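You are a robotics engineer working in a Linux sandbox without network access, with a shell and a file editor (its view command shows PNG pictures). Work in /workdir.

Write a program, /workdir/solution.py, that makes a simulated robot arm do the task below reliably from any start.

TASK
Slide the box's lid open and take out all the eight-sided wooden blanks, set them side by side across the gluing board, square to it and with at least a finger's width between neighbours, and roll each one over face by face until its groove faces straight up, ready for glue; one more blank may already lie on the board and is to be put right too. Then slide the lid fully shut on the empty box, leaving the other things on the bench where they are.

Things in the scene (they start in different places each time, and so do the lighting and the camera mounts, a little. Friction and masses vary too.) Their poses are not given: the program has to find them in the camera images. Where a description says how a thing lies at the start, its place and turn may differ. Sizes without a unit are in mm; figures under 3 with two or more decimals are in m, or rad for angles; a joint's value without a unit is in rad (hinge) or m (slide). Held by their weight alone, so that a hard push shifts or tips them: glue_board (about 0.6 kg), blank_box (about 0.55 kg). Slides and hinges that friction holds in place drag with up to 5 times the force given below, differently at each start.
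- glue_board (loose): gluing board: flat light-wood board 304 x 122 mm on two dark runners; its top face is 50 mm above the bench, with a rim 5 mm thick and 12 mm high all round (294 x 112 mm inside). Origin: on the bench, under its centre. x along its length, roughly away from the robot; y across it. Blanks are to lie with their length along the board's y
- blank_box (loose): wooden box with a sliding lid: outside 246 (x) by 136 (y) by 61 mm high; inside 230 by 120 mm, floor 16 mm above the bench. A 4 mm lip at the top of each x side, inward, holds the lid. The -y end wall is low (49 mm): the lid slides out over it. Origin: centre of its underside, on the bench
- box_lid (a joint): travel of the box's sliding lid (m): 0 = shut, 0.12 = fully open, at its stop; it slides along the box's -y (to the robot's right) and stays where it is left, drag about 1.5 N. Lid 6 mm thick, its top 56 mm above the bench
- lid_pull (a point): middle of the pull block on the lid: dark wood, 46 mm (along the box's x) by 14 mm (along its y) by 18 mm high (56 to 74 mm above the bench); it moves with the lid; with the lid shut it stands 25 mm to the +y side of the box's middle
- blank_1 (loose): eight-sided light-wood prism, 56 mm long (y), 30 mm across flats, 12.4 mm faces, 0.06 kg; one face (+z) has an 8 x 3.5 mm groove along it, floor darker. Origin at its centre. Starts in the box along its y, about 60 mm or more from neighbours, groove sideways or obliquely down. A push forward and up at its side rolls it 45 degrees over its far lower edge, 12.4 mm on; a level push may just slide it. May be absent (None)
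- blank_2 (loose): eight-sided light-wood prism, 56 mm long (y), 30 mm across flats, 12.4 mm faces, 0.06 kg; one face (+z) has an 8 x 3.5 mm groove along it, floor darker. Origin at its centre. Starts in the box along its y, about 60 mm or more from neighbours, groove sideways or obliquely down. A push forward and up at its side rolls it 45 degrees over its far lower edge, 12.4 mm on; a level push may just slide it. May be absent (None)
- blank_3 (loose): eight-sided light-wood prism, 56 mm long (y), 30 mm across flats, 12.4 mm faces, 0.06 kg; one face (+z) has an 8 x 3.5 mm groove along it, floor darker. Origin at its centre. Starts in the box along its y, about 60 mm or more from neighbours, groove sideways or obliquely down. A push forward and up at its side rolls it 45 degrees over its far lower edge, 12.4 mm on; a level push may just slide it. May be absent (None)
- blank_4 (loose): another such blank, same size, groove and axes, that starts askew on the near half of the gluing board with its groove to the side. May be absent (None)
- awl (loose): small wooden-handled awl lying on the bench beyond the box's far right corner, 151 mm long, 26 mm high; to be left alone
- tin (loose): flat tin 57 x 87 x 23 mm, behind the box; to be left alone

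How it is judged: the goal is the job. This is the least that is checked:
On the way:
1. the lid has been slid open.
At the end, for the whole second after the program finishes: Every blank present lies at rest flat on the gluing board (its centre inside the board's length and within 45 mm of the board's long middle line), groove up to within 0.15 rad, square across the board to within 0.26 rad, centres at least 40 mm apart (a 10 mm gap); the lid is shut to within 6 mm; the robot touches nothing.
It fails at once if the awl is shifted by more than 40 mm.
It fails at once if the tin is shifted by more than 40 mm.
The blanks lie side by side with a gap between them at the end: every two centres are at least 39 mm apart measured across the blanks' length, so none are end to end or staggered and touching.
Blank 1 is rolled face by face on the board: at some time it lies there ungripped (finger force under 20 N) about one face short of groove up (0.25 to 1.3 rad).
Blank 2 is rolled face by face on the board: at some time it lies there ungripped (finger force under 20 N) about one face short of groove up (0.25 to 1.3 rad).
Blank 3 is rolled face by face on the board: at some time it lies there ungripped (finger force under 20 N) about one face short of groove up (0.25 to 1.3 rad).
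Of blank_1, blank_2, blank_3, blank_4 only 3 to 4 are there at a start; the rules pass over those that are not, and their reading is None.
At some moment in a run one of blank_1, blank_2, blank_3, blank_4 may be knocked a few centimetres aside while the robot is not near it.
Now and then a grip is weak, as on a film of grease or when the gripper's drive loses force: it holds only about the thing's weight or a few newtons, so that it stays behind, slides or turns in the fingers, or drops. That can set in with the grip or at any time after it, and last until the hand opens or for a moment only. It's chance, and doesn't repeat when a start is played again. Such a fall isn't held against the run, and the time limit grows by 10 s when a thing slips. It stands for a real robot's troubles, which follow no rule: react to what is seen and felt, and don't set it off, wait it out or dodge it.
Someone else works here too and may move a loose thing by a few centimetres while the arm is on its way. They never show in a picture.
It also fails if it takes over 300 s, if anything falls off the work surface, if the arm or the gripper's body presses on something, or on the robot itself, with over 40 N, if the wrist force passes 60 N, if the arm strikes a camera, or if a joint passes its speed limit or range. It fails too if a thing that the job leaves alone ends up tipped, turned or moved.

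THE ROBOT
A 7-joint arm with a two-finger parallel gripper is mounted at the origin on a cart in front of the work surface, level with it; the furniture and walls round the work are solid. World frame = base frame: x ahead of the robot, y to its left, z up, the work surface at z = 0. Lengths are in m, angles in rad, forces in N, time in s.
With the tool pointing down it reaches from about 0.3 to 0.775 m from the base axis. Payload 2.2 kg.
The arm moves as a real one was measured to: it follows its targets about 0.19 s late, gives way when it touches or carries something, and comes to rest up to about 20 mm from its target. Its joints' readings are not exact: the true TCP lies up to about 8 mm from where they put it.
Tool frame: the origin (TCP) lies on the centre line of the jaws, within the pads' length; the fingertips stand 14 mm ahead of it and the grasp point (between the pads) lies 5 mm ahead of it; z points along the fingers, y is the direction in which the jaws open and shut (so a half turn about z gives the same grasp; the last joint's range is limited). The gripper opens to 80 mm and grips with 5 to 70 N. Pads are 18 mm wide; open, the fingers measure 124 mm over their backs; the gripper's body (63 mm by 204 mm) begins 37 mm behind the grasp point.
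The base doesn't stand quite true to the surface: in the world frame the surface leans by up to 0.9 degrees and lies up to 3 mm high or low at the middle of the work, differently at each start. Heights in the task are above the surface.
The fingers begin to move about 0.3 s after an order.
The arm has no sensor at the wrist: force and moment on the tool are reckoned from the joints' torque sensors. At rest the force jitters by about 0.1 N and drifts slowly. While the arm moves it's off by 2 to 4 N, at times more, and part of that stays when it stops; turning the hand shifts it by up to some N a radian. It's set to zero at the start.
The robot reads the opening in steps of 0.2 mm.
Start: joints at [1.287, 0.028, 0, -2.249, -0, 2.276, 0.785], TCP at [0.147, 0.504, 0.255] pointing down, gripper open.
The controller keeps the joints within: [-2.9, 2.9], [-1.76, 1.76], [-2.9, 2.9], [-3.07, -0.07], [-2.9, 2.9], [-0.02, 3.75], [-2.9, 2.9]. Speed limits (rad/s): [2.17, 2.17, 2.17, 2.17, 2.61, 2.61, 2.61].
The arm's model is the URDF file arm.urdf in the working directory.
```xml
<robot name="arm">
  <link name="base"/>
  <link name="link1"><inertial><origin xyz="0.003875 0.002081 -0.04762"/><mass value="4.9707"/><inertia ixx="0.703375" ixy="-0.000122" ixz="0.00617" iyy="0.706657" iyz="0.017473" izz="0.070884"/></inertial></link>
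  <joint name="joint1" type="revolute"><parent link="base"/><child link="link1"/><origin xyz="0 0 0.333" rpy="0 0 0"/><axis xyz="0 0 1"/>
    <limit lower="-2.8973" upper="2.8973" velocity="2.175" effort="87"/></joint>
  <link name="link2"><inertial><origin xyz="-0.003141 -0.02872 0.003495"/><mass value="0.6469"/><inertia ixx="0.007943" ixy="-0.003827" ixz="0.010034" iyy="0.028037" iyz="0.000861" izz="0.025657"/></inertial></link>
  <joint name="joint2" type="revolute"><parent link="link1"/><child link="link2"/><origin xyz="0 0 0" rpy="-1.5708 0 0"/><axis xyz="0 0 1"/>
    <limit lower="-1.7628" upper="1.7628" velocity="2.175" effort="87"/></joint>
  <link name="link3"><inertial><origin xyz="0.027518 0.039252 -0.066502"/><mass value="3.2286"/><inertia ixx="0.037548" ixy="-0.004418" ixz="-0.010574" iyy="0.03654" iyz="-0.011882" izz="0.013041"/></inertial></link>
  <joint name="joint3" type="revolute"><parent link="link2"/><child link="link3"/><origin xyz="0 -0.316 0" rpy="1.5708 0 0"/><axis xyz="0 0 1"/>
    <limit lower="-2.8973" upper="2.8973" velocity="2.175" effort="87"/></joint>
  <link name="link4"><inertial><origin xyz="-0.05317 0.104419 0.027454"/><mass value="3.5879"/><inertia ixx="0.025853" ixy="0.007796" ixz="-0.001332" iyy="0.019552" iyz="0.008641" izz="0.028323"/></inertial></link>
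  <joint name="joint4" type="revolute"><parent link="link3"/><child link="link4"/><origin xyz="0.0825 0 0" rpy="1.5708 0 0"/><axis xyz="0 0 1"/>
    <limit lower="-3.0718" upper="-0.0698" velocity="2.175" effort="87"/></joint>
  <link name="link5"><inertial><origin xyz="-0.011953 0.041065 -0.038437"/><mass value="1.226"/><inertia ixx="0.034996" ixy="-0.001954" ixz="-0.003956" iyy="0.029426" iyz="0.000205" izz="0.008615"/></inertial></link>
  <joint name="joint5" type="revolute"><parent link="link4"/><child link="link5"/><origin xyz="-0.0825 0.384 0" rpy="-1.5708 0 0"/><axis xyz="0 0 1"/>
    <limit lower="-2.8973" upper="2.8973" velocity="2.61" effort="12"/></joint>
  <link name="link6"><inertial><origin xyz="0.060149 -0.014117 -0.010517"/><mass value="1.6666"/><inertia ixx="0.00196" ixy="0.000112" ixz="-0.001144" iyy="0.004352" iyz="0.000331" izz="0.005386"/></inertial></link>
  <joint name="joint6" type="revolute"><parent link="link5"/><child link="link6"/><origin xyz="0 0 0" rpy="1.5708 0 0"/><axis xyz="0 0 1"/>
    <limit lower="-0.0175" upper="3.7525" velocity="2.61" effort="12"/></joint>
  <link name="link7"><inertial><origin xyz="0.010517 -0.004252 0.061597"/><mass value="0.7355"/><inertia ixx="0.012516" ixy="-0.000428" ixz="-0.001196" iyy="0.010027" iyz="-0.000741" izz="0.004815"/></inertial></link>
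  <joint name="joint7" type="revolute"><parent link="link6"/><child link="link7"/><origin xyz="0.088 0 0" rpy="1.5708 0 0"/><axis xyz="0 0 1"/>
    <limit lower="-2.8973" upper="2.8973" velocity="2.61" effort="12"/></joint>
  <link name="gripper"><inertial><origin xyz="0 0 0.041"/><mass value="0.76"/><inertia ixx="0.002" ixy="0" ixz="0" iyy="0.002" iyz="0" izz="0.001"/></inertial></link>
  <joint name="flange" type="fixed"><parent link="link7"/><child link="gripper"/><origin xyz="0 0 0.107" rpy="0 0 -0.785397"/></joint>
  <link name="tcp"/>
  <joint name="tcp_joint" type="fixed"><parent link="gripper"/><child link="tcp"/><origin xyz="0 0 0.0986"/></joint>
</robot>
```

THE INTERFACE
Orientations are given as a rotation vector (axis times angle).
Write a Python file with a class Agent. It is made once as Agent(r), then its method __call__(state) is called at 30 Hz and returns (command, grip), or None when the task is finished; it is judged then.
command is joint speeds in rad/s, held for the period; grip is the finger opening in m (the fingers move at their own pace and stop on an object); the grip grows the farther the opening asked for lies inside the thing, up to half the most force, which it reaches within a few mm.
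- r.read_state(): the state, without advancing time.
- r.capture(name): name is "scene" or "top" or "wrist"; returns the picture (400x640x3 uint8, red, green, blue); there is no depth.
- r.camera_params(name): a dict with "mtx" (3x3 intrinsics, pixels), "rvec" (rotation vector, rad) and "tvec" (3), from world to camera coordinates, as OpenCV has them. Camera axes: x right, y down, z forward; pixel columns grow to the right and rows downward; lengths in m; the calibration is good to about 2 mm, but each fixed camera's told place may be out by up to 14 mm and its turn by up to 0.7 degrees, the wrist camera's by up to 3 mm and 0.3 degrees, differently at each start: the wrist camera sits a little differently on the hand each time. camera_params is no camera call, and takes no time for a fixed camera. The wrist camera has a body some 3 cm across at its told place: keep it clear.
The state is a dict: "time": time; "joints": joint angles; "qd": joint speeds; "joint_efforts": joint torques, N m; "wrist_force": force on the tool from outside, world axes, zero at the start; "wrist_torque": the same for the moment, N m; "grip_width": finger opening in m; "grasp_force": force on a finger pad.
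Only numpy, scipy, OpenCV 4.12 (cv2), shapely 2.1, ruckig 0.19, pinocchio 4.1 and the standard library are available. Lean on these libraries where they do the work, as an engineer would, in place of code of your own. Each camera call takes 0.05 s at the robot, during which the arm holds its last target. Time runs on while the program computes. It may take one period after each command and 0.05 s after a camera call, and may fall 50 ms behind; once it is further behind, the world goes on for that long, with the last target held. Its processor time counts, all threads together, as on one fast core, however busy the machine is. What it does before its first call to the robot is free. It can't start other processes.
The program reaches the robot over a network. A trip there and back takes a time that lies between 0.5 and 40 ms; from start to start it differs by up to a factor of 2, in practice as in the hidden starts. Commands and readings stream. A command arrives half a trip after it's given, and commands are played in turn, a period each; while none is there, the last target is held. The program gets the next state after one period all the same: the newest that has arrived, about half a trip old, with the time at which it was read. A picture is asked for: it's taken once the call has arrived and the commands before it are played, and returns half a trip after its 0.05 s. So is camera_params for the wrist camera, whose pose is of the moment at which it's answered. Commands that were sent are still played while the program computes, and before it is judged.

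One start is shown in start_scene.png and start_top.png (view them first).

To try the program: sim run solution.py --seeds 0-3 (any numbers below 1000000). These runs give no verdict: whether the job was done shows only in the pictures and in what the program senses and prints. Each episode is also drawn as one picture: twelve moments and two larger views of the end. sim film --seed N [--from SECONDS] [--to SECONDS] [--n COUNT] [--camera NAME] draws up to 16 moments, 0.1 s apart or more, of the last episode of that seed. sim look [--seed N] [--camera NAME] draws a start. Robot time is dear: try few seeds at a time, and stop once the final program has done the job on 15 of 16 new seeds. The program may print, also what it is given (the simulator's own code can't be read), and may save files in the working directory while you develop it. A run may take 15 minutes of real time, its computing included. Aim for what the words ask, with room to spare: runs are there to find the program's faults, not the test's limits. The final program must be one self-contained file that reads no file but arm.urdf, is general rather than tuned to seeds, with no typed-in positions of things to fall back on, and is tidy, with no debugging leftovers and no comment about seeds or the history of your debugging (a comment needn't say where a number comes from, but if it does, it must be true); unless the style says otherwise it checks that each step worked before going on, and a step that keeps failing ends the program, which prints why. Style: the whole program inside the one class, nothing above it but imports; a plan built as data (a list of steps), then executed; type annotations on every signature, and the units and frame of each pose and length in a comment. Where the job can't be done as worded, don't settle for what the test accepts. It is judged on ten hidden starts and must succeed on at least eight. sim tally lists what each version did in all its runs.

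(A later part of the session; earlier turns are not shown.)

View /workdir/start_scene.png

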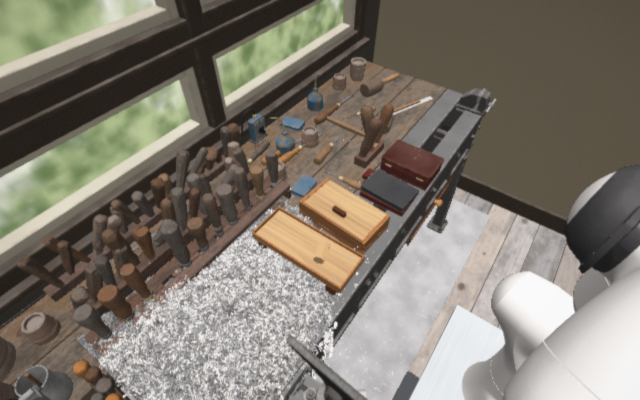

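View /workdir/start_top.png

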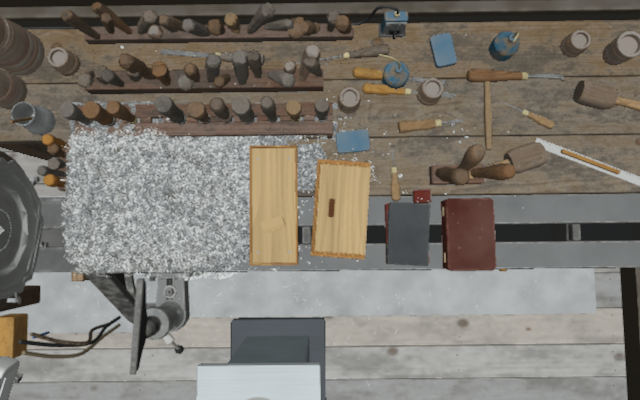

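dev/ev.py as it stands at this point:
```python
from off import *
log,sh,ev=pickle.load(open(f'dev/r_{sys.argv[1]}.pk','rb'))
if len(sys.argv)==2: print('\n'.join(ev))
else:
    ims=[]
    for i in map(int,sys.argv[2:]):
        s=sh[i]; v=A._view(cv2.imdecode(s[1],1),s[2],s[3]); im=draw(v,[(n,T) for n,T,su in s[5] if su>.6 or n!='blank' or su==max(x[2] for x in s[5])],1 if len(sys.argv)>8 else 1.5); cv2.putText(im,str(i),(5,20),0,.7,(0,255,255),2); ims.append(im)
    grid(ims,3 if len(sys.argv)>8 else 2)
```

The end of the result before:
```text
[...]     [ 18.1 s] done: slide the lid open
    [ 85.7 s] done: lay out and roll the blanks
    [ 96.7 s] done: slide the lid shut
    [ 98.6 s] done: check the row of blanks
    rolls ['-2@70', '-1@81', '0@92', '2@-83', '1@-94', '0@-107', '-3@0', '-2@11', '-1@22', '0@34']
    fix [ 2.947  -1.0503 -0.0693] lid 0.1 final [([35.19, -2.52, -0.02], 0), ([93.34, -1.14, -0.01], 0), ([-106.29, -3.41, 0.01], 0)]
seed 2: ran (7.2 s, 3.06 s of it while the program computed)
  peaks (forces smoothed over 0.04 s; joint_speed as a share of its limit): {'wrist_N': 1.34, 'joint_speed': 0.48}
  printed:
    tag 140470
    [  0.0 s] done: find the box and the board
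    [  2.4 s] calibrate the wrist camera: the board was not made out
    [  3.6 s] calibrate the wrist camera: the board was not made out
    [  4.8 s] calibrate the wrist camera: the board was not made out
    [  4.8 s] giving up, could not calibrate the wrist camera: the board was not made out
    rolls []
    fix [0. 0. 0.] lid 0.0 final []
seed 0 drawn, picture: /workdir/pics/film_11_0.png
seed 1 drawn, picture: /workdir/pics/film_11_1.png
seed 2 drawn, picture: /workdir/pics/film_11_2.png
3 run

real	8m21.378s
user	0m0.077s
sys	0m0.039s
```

```bash
cd /workdir; python dev/ev.py 140470 | head -12; python dev/ev.py 147056 | awk '$1>108 && $1<135'; python - <<'E'
import pickle,cv2,numpy as np
a=pickle.load(open('dev/r_140470.pk','rb'))[1]; b=pickle.load(open('dev/r_147056.pk','rb'))[1]
print([(i,round(s[4]['time'])) for i,s in enumerate(b)])
E
python dev/ev.py 140470 0 1; cp dev/m.png dev/m2.png;  python dev/ev.py 147056 36 37 38 39 40 41
```

View /workdir/dev/m2.png

View /workdir/dev/m.png

```text
0.0 SAY done: find the box and the board
2.4 #1 board [ 0.5479  0.0284  0.0539  0.0027 -0.0137 -0.0817] 0.53
2.4 #1 board [ 0.5479  0.0284  0.0539  0.0026 -0.0138 -0.0816] 0.53
2.4 #1 board [ 0.553   0.0209  0.0436  0.0025 -0.0141 -0.0814] 0.40
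2.4 #1 board [ 0.5541  0.0351  0.0642 -0.0009 -0.013  -0.082 ] 0.52
2.4 #1 board [ 0.553   0.0209  0.0436  0.0026 -0.0141 -0.0814] 0.40
2.4 #1 board [ 0.5541  0.0351  0.0642 -0.0009 -0.0128 -0.0821] 0.52
2.4 #1 board [ 0.5573  0.0156  0.0362 -0.0062 -0.0065 -0.0865] 0.34
2.4 SAY calibrate the wrist camera: the board was not made out
3.6 #2 board [ 0.5476  0.0289  0.0538  0.002  -0.0135 -0.0813] 0.53
3.6 #2 board [ 0.5476  0.0289  0.0538  0.002  -0.0135 -0.0813] 0.53
3.6 #2 board [ 0.5528  0.0214  0.0435  0.0019 -0.0135 -0.0812] 0.40
108.4 #39 board [ 0.5585 -0.0461  0.0572  0.0002 -0.0049 -0.094 ] 0.80
108.4 #39 board [ 0.5585 -0.0461  0.0572  0.0001 -0.0049 -0.0941] 0.80
108.4 #39 board [ 0.5585 -0.0461  0.0572  0.0002 -0.005  -0.094 ] 0.80
108.4 #39 board [ 0.5646 -0.0404  0.0676  0.0094 -0.0034 -0.0953] 0.62
108.4 #39 board [ 0.5505 -0.0499  0.048  -0.049  -0.0435 -0.0699] 0.53
108.4 #39 board [ 0.5646 -0.0404  0.0676  0.0095 -0.0033 -0.0954] 0.62
108.4 #39 board [ 0.5524 -0.0521  0.0466 -0.0028 -0.0049 -0.0938] 0.51
108.4 #39   blank(board) [-0.1062 -0.0034 -0.0002 -0.0049] groove 0 [0.95] hand [105.7204  34.2625 188.4996]
108.4 #39   blank(board) [ 0.0391 -0.0021 -0.     -0.0052] groove 0 [0.94] hand [-39.5593  32.2603 188.3713]
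108.4 #39   blank(board) [ 0.0952 -0.0012 -0.0002 -0.0034] groove 0 [0.94] hand [-95.5549  31.2312 188.5521]
108.4 #39   blank(board) [-0.0504 -0.0023 -0.     -0.005 ] groove 0 [0.94] hand [ 49.9536  32.9292 188.3377]
111.6 #40 box [ 0.5448 -0.2365  0.0043 -0.0094 -0.0049  0.0018] 1.00
111.6 #40 lid [ 0.5454 -0.3551  0.0054 -0.0094 -0.0049  0.0018] 1.00
112.9 #41   blank(board) [ 0.1038 -0.0703 -0.0498 -1.5824] groove None [] hand [  81.4465 -103.0896  239.7768]
114.9 SAY lay out and roll the blanks: the blank is not where it was
117.0 #43 board [ 0.5584 -0.0463  0.057  -0.0036 -0.004  -0.0942] 0.82
117.0 #43 board [ 0.5635 -0.0413  0.0658 -0.0042 -0.0023 -0.095 ] 0.60
117.0 #43 board [ 0.5584 -0.0463  0.057  -0.0035 -0.0039 -0.0943] 0.82
117.0 #43 board [ 0.5644 -0.0407  0.0674  0.0077 -0.0034 -0.0947] 0.64
117.0 #43 board [ 0.5523 -0.0523  0.0464 -0.0027 -0.004  -0.0941] 0.56
117.0 #43 board [ 0.5644 -0.0407  0.0674  0.0083 -0.0036 -0.0945] 0.65
117.0 #43 board [ 0.5523 -0.0523  0.0464 -0.0026 -0.004  -0.0941] 0.54
117.0 #43   blank(board) [ 0.0391 -0.0022 -0.0002 -0.0056] groove 0 [0.95] hand [-39.2661  31.3058 189.9635]
117.0 #43   blank(board) [ 0.0951 -0.0013 -0.0002 -0.0056] groove 0 [0.95] hand [-95.3049  30.0778 189.962 ]
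117.0 #43   blank(board) [-0.1062 -0.0034 -0.0001 -0.0044] groove 0 [0.95] hand [106.0078  33.2136 189.909 ]
117.0 #43   blank(board) [-0.0505 -0.0024 -0.0002 -0.0043] groove 0 [0.95] hand [ 50.3243  31.9658 189.9607]
120.0 #44 box [ 0.5449 -0.2362  0.0043 -0.0097 -0.0036  0.0013] 1.00
120.0 #44 lid [ 0.5455 -0.3548  0.0055 -0.0097 -0.0036  0.0013] 1.00
120.0 #44   blank(board) [ 0.0343 -0.1427 -0.0263 -1.4689] groove None [0.7] hand [ 50.0788 -34.9521 206.1797]
122.1 SAY lay out and roll the blanks: the blank is not where it was
124.1 #46 board [ 0.5586 -0.0458  0.0571  0.0001 -0.0032 -0.0937] 0.84
124.1 #46 board [ 0.5633 -0.041   0.0651 -0.0047 -0.0017 -0.0946] 0.60
124.1 #46 board [ 0.5586 -0.0458  0.0571  0.0002 -0.0033 -0.0936] 0.84
124.1 #46 board [ 0.5648 -0.0403  0.0674  0.0144 -0.0005 -0.0954] 0.63
124.1 #46 board [ 0.5659 -0.0506  0.0488 -0.0436  0.0327 -0.116 ] 0.57
124.1 #46 board [ 0.5648 -0.0403  0.0674  0.0144 -0.0006 -0.0953] 0.63
124.1 #46 board [ 0.5525 -0.0517  0.0465 -0.0034 -0.0039 -0.0932] 0.56
124.1 #46   blank(board) [-0.1063 -0.0035 -0.0003 -0.0054] groove 0 [0.97] hand [105.5483  32.7399 189.0897]
124.1 #46   blank(board) [ 0.039  -0.0021  0.0001 -0.0045] groove 0 [0.95] hand [-39.6521  30.6706 188.7511]
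124.1 #46   blank(board) [ 0.095  -0.0013 -0.0001 -0.0044] groove 0 [0.95] hand [-95.7297  29.5853 188.9298]
124.1 #46   blank(board) [-0.0506 -0.0025 -0.0002 -0.0044] groove 0 [0.94] hand [ 49.8661  31.4024 188.9736]
127.2 #47 box [ 0.5448 -0.2363  0.0043 -0.0094 -0.0031  0.0008] 1.00
127.2 #47 lid [ 0.5453 -0.3548  0.0054 -0.0094 -0.0031  0.0008] 1.00
128.5 #48   blank(board) [ 0.1133 -0.0708 -0.0456 -1.575 ] groove None [] hand [  80.2233 -113.1823  235.6113]
128.5 #48   blank(board) [ 0.1007 -0.1103 -0.0409 -1.4804] groove None [] hand [  31.0568 -104.0907  230.9222]
130.6 SAY lay out and roll the blanks: the blank is not where it was
132.5 #50 board [ 0.5586 -0.0458  0.0572  0.0019 -0.0026 -0.0943] 0.84
132.5 #50 board [ 0.5586 -0.0458  0.0572  0.0019 -0.0027 -0.0942] 0.84
132.5 #50 board [ 0.5585 -0.0458  0.0572  0.001  -0.0037 -0.0935] 0.81
132.5 #50 board [ 0.5644 -0.0402  0.0675  0.0129 -0.0052 -0.0926] 0.62
132.5 #50 board [ 0.553  -0.0486  0.0489 -0.0811 -0.0034 -0.0938] 0.56
132.5 #50 board [ 0.5644 -0.0402  0.0675  0.0131 -0.0049 -0.0927] 0.63
132.5 #50 board [ 0.5504 -0.0535  0.0434 -0.0035 -0.0045 -0.093 ] 0.50
132.5 #50   blank(board) [-0.1063 -0.0034 -0.0002 -0.0053] groove 0 [0.95] hand [106.4524  32.7489 188.6364]
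132.5 #50   blank(board) [ 0.095  -0.0011 -0.     -0.0033] groove 0 [0.94] hand [-94.7555  29.597  188.4353]
132.5 #50   blank(board) [-0.0506 -0.0024 -0.0001 -0.005 ] groove 0 [0.94] hand [ 50.7739  31.425  188.4816]
132.5 #50   blank(board) [ 0.0389 -0.002   0.     -0.0042] groove 0 [0.94] hand [-38.7182  30.6889 188.3914]
[(0, 0), (1, 3), (2, 6), (3, 7), (4, 9), (5, 11), (6, 19), (7, 21), (8, 24), (9, 28), (10, 30), (11, 32), (12, 34), (13, 37), (14, 40), (15, 42), (16, 47), (17, 49), (18, 52), (19, 54), (20, 56), (21, 58), (22, 60), (23, 63), (24, 68), (25, 70), (26, 72), (27, 74), (28, 76), (29, 78), (30, 81), (31, 83), (32, 91), (33, 94), (34, 95), (35, 100), (36, 102), (37, 104), (38, 106), (39, 108), (40, 112), (41, 113), (42, 115), (43, 117), (44, 120), (45, 122), (46, 124), (47, 127), (48, 129), (49, 131), (50, 132), (51, 135), (52, 137), (53, 139), (54, 142), (55, 143), (56, 146), (57, 148), (58, 151), (59, 152), (60, 155)]
```

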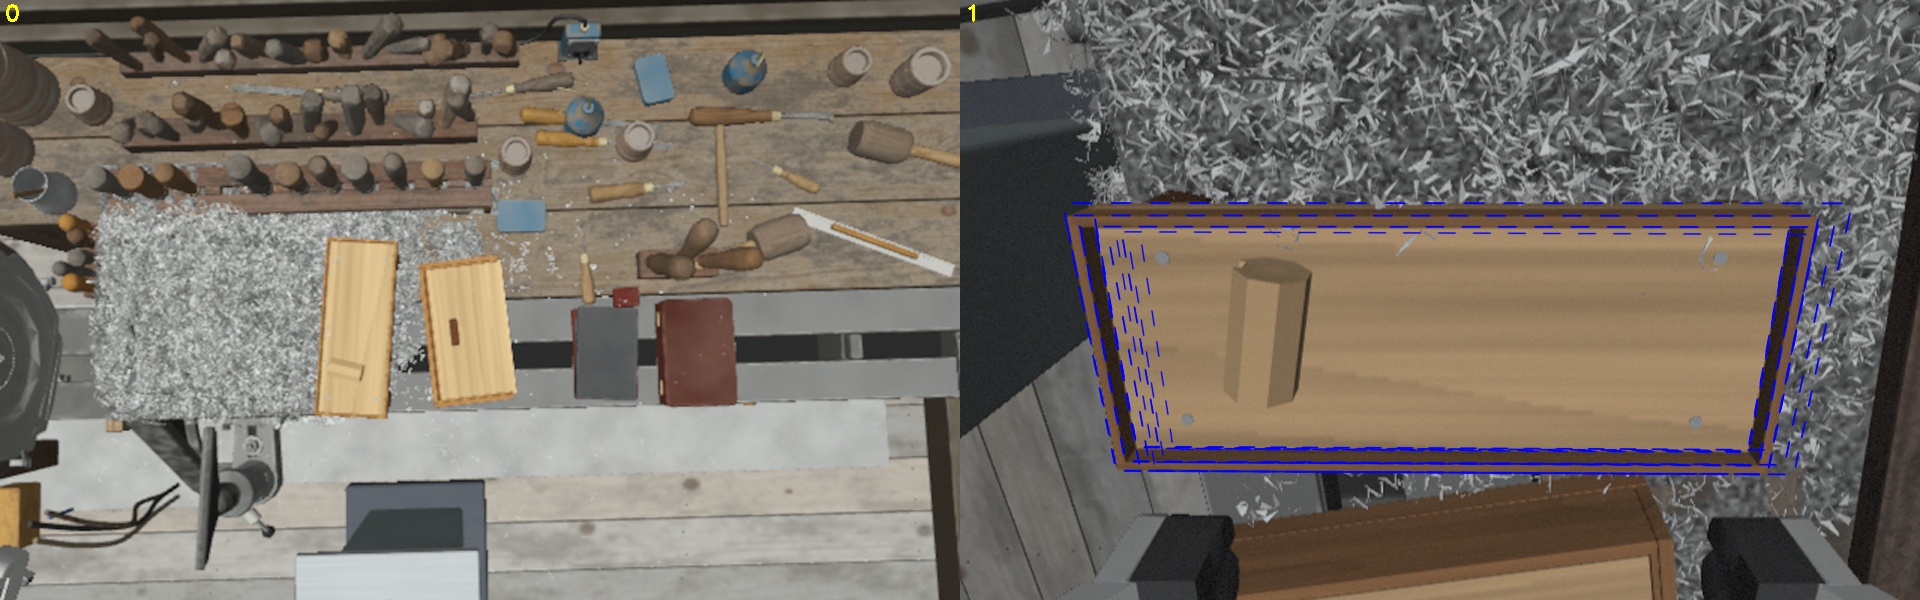

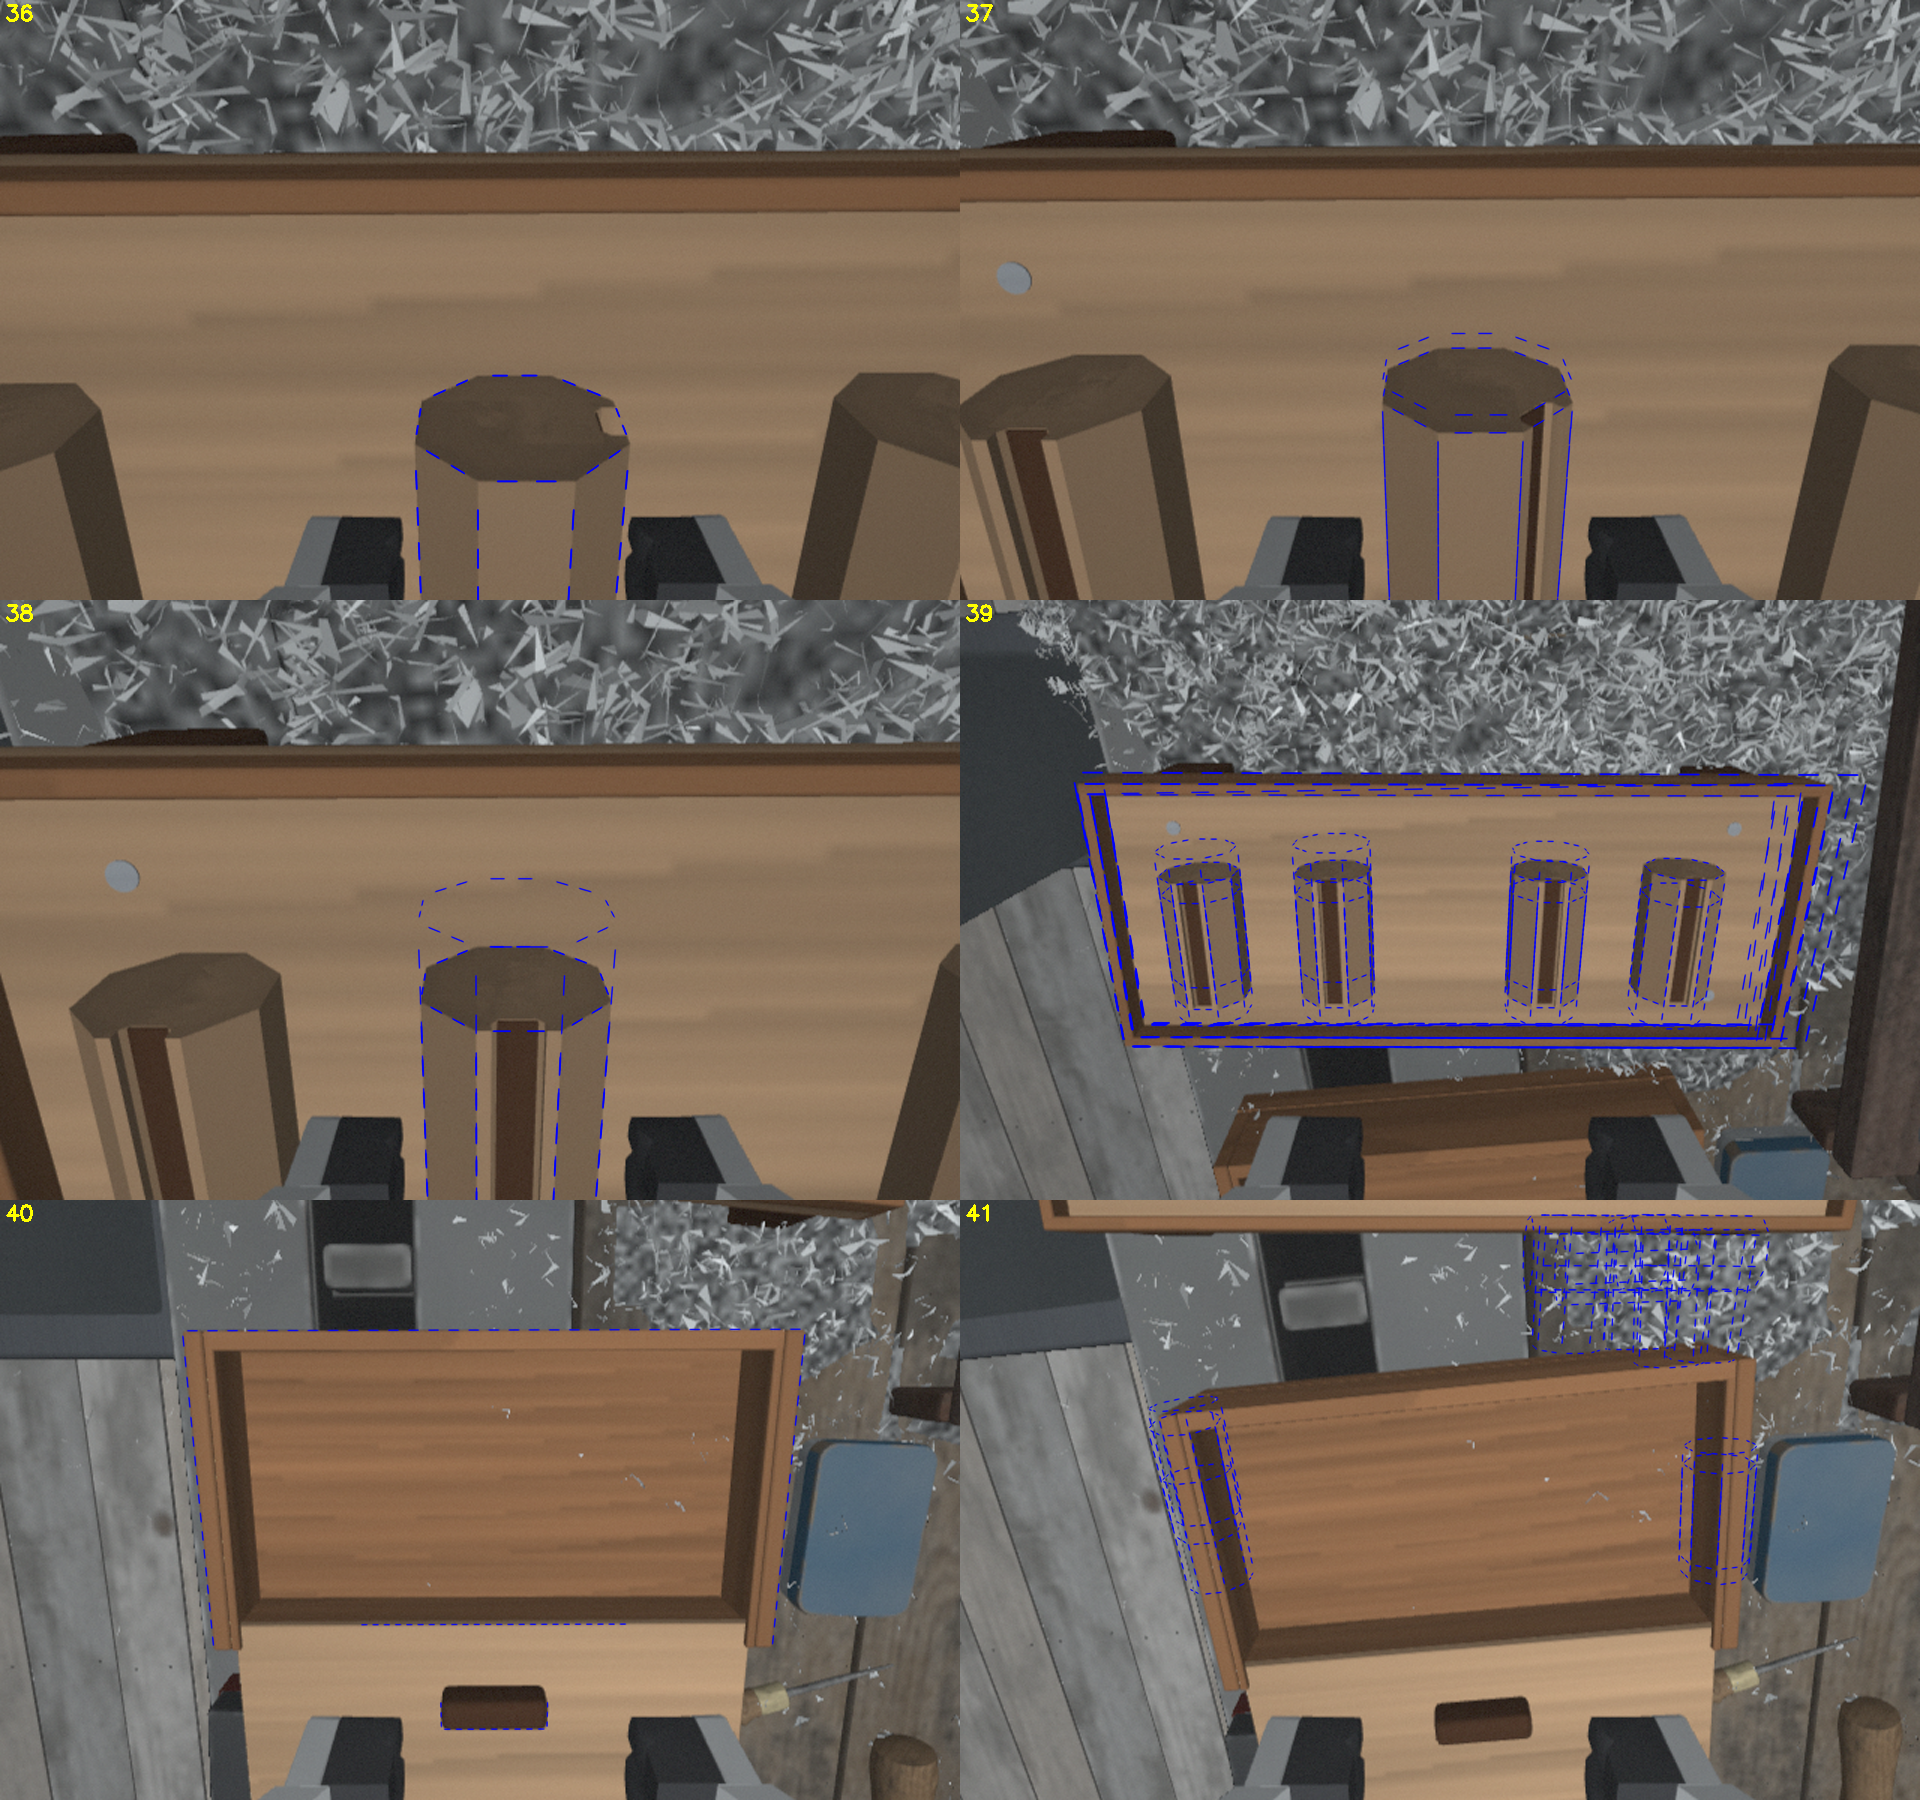

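```bash
cd /workdir; python dev/ev.py 147056 | grep -v " board \[" | awk '$1>50 && $1<96' | cut -c1-120; python dev/ev.py 147056 22 23 31 32 33 34
```

View /workdir/dev/m.png

```text
51.5 #18   blank(board) [ 0.014   0.0003 -0.0005 -0.0012] groove -2 [1.] hand [ 0.244   0.237  23.0438]
53.7 #19   blank(board) [ 0.0258  0.0001 -0.0005 -0.0028] groove -1 [1.] hand [ 0.34    0.1318 23.3138]
55.8 #20   blank(board) [ 0.0384 -0.0001 -0.0005 -0.0033] groove 0 [1.] hand [-0.8176  0.1525 22.6859]
57.7 #21   blank(board) [ 0.0391 -0.0021 -0.     -0.006 ] groove 0 [0.95] hand [-39.6025  32.1399 188.5526]
57.7 #21   blank(board) [ 0.0951 -0.0013 -0.0002 -0.0049] groove 0 [0.94] hand [-95.6188  31.0671 188.6759]
60.5 #22 box [ 0.5449 -0.2362  0.0043 -0.0095 -0.0042  0.0011] 1.00
60.5 #22 lid [ 0.5454 -0.3548  0.0054 -0.0095 -0.0042  0.0011] 1.00
60.5 #22   blank(board) [ 0.0008 -0.185  -0.0358  0.0193] groove None [1.] hand [  3.5568 -11.1352 215.9152]
60.5 #22   blank(board) [-0.0966 -0.1865 -0.0351  0.0941] groove None [0.91] hand [ 99.8439 -19.0097 215.1153]
62.6 #23   blank(board) [ 0.0024 -0.1814 -0.0361  0.0237] groove 3 [0.96] hand [-1.3842 -3.1728 60.7521]
69.8 #25   blank(board) [-0.0701  0.0005 -0.0006  0.0007] groove 3 [1.] hand [ 0.1131 -0.6683  8.0628]
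71.9 #26   blank(board) [-0.0821  0.0005 -0.0006 -0.0005] groove 2 [1.] hand [-0.1402 -0.2935 22.7215]
74.0 #27   blank(board) [-0.0939  0.0007 -0.0005  0.0008] groove 1 [0.97] hand [-0.3512 -0.4341 22.6072]
76.1 #28   blank(board) [-0.1067  0.0009 -0.0004 -0.0006] groove 0 [1.] hand [ 0.574  -0.2516 22.547 ]
78.1 #29   blank(board) [-0.1065 -0.0035 -0.0004 -0.0041] groove 0 [0.97] hand [104.5727  34.609  188.5481]
78.1 #29   blank(board) [ 0.0948 -0.0012  0.0001 -0.0024] groove 0 [0.95] hand [-96.6462  31.6334 187.9912]
78.1 #29   blank(board) [ 0.0387 -0.0021  0.     -0.0034] groove 0 [0.94] hand [-40.6193  32.6829 188.0733]
80.8 #30 box [ 0.5449 -0.2362  0.0043 -0.0094 -0.0008  0.0021] 1.00
80.8 #30 lid [ 0.5452 -0.3548  0.0055 -0.0094 -0.0008  0.0021] 1.00
80.8 #30   blank(board) [-0.0965 -0.187  -0.0349  0.096 ] groove None [0.92] hand [ 99.6923 -19.8752 214.7815]
83.3 #31   blank(board) [-0.0928 -0.1838 -0.0356  0.1062] groove None [0.96] hand [-3.3022 -2.453  61.0193]
85.5 load 7.0 [-96.8483  16.9137  45.9646] [ 0.3697 -2.111   7.9436]
87.8 load 0.0 [-67.4897   7.859   46.1629] [ 0.2102 -2.5679  0.4344]
90.6 #32   blank(board) [-0.1062 -0.0034 -0.0001 -0.0053] groove 0 [0.95] hand [106.6842  32.0859 189.6108]
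90.6 #32   blank(board) [ 0.0951 -0.0013 -0.0001 -0.0042] groove 0 [0.94] hand [-94.5725  29.0102 189.6155]
90.6 #32   blank(board) [ 0.0391 -0.0022 -0.0001 -0.0051] groove 0 [0.94] hand [-38.5641  30.1485 189.6182]
93.6 #33 box [ 0.5449 -0.2364  0.0042 -0.0092 -0.0041  0.0013] 1.00
93.6 #33 lid [ 0.5451 -0.3549  0.0053 -0.0092 -0.0041  0.0013] 1.00
93.6 #33   blank(board) [-0.0666 -0.1931 -0.0348  0.084 ] groove None [0.98] hand [ 70.2163 -10.3927 214.8416]
93.6 #33   blank(board) [-0.0268 -0.1616 -0.0576 -1.4755] groove None [0.73] hand [ 38.9649  27.4532 237.399 ]
95.4 #34   blank(board) [-0.0655 -0.1885 -0.0359  0.0888] groove 2 [1.] hand [-0.8534 -4.1951 61.3443]
```

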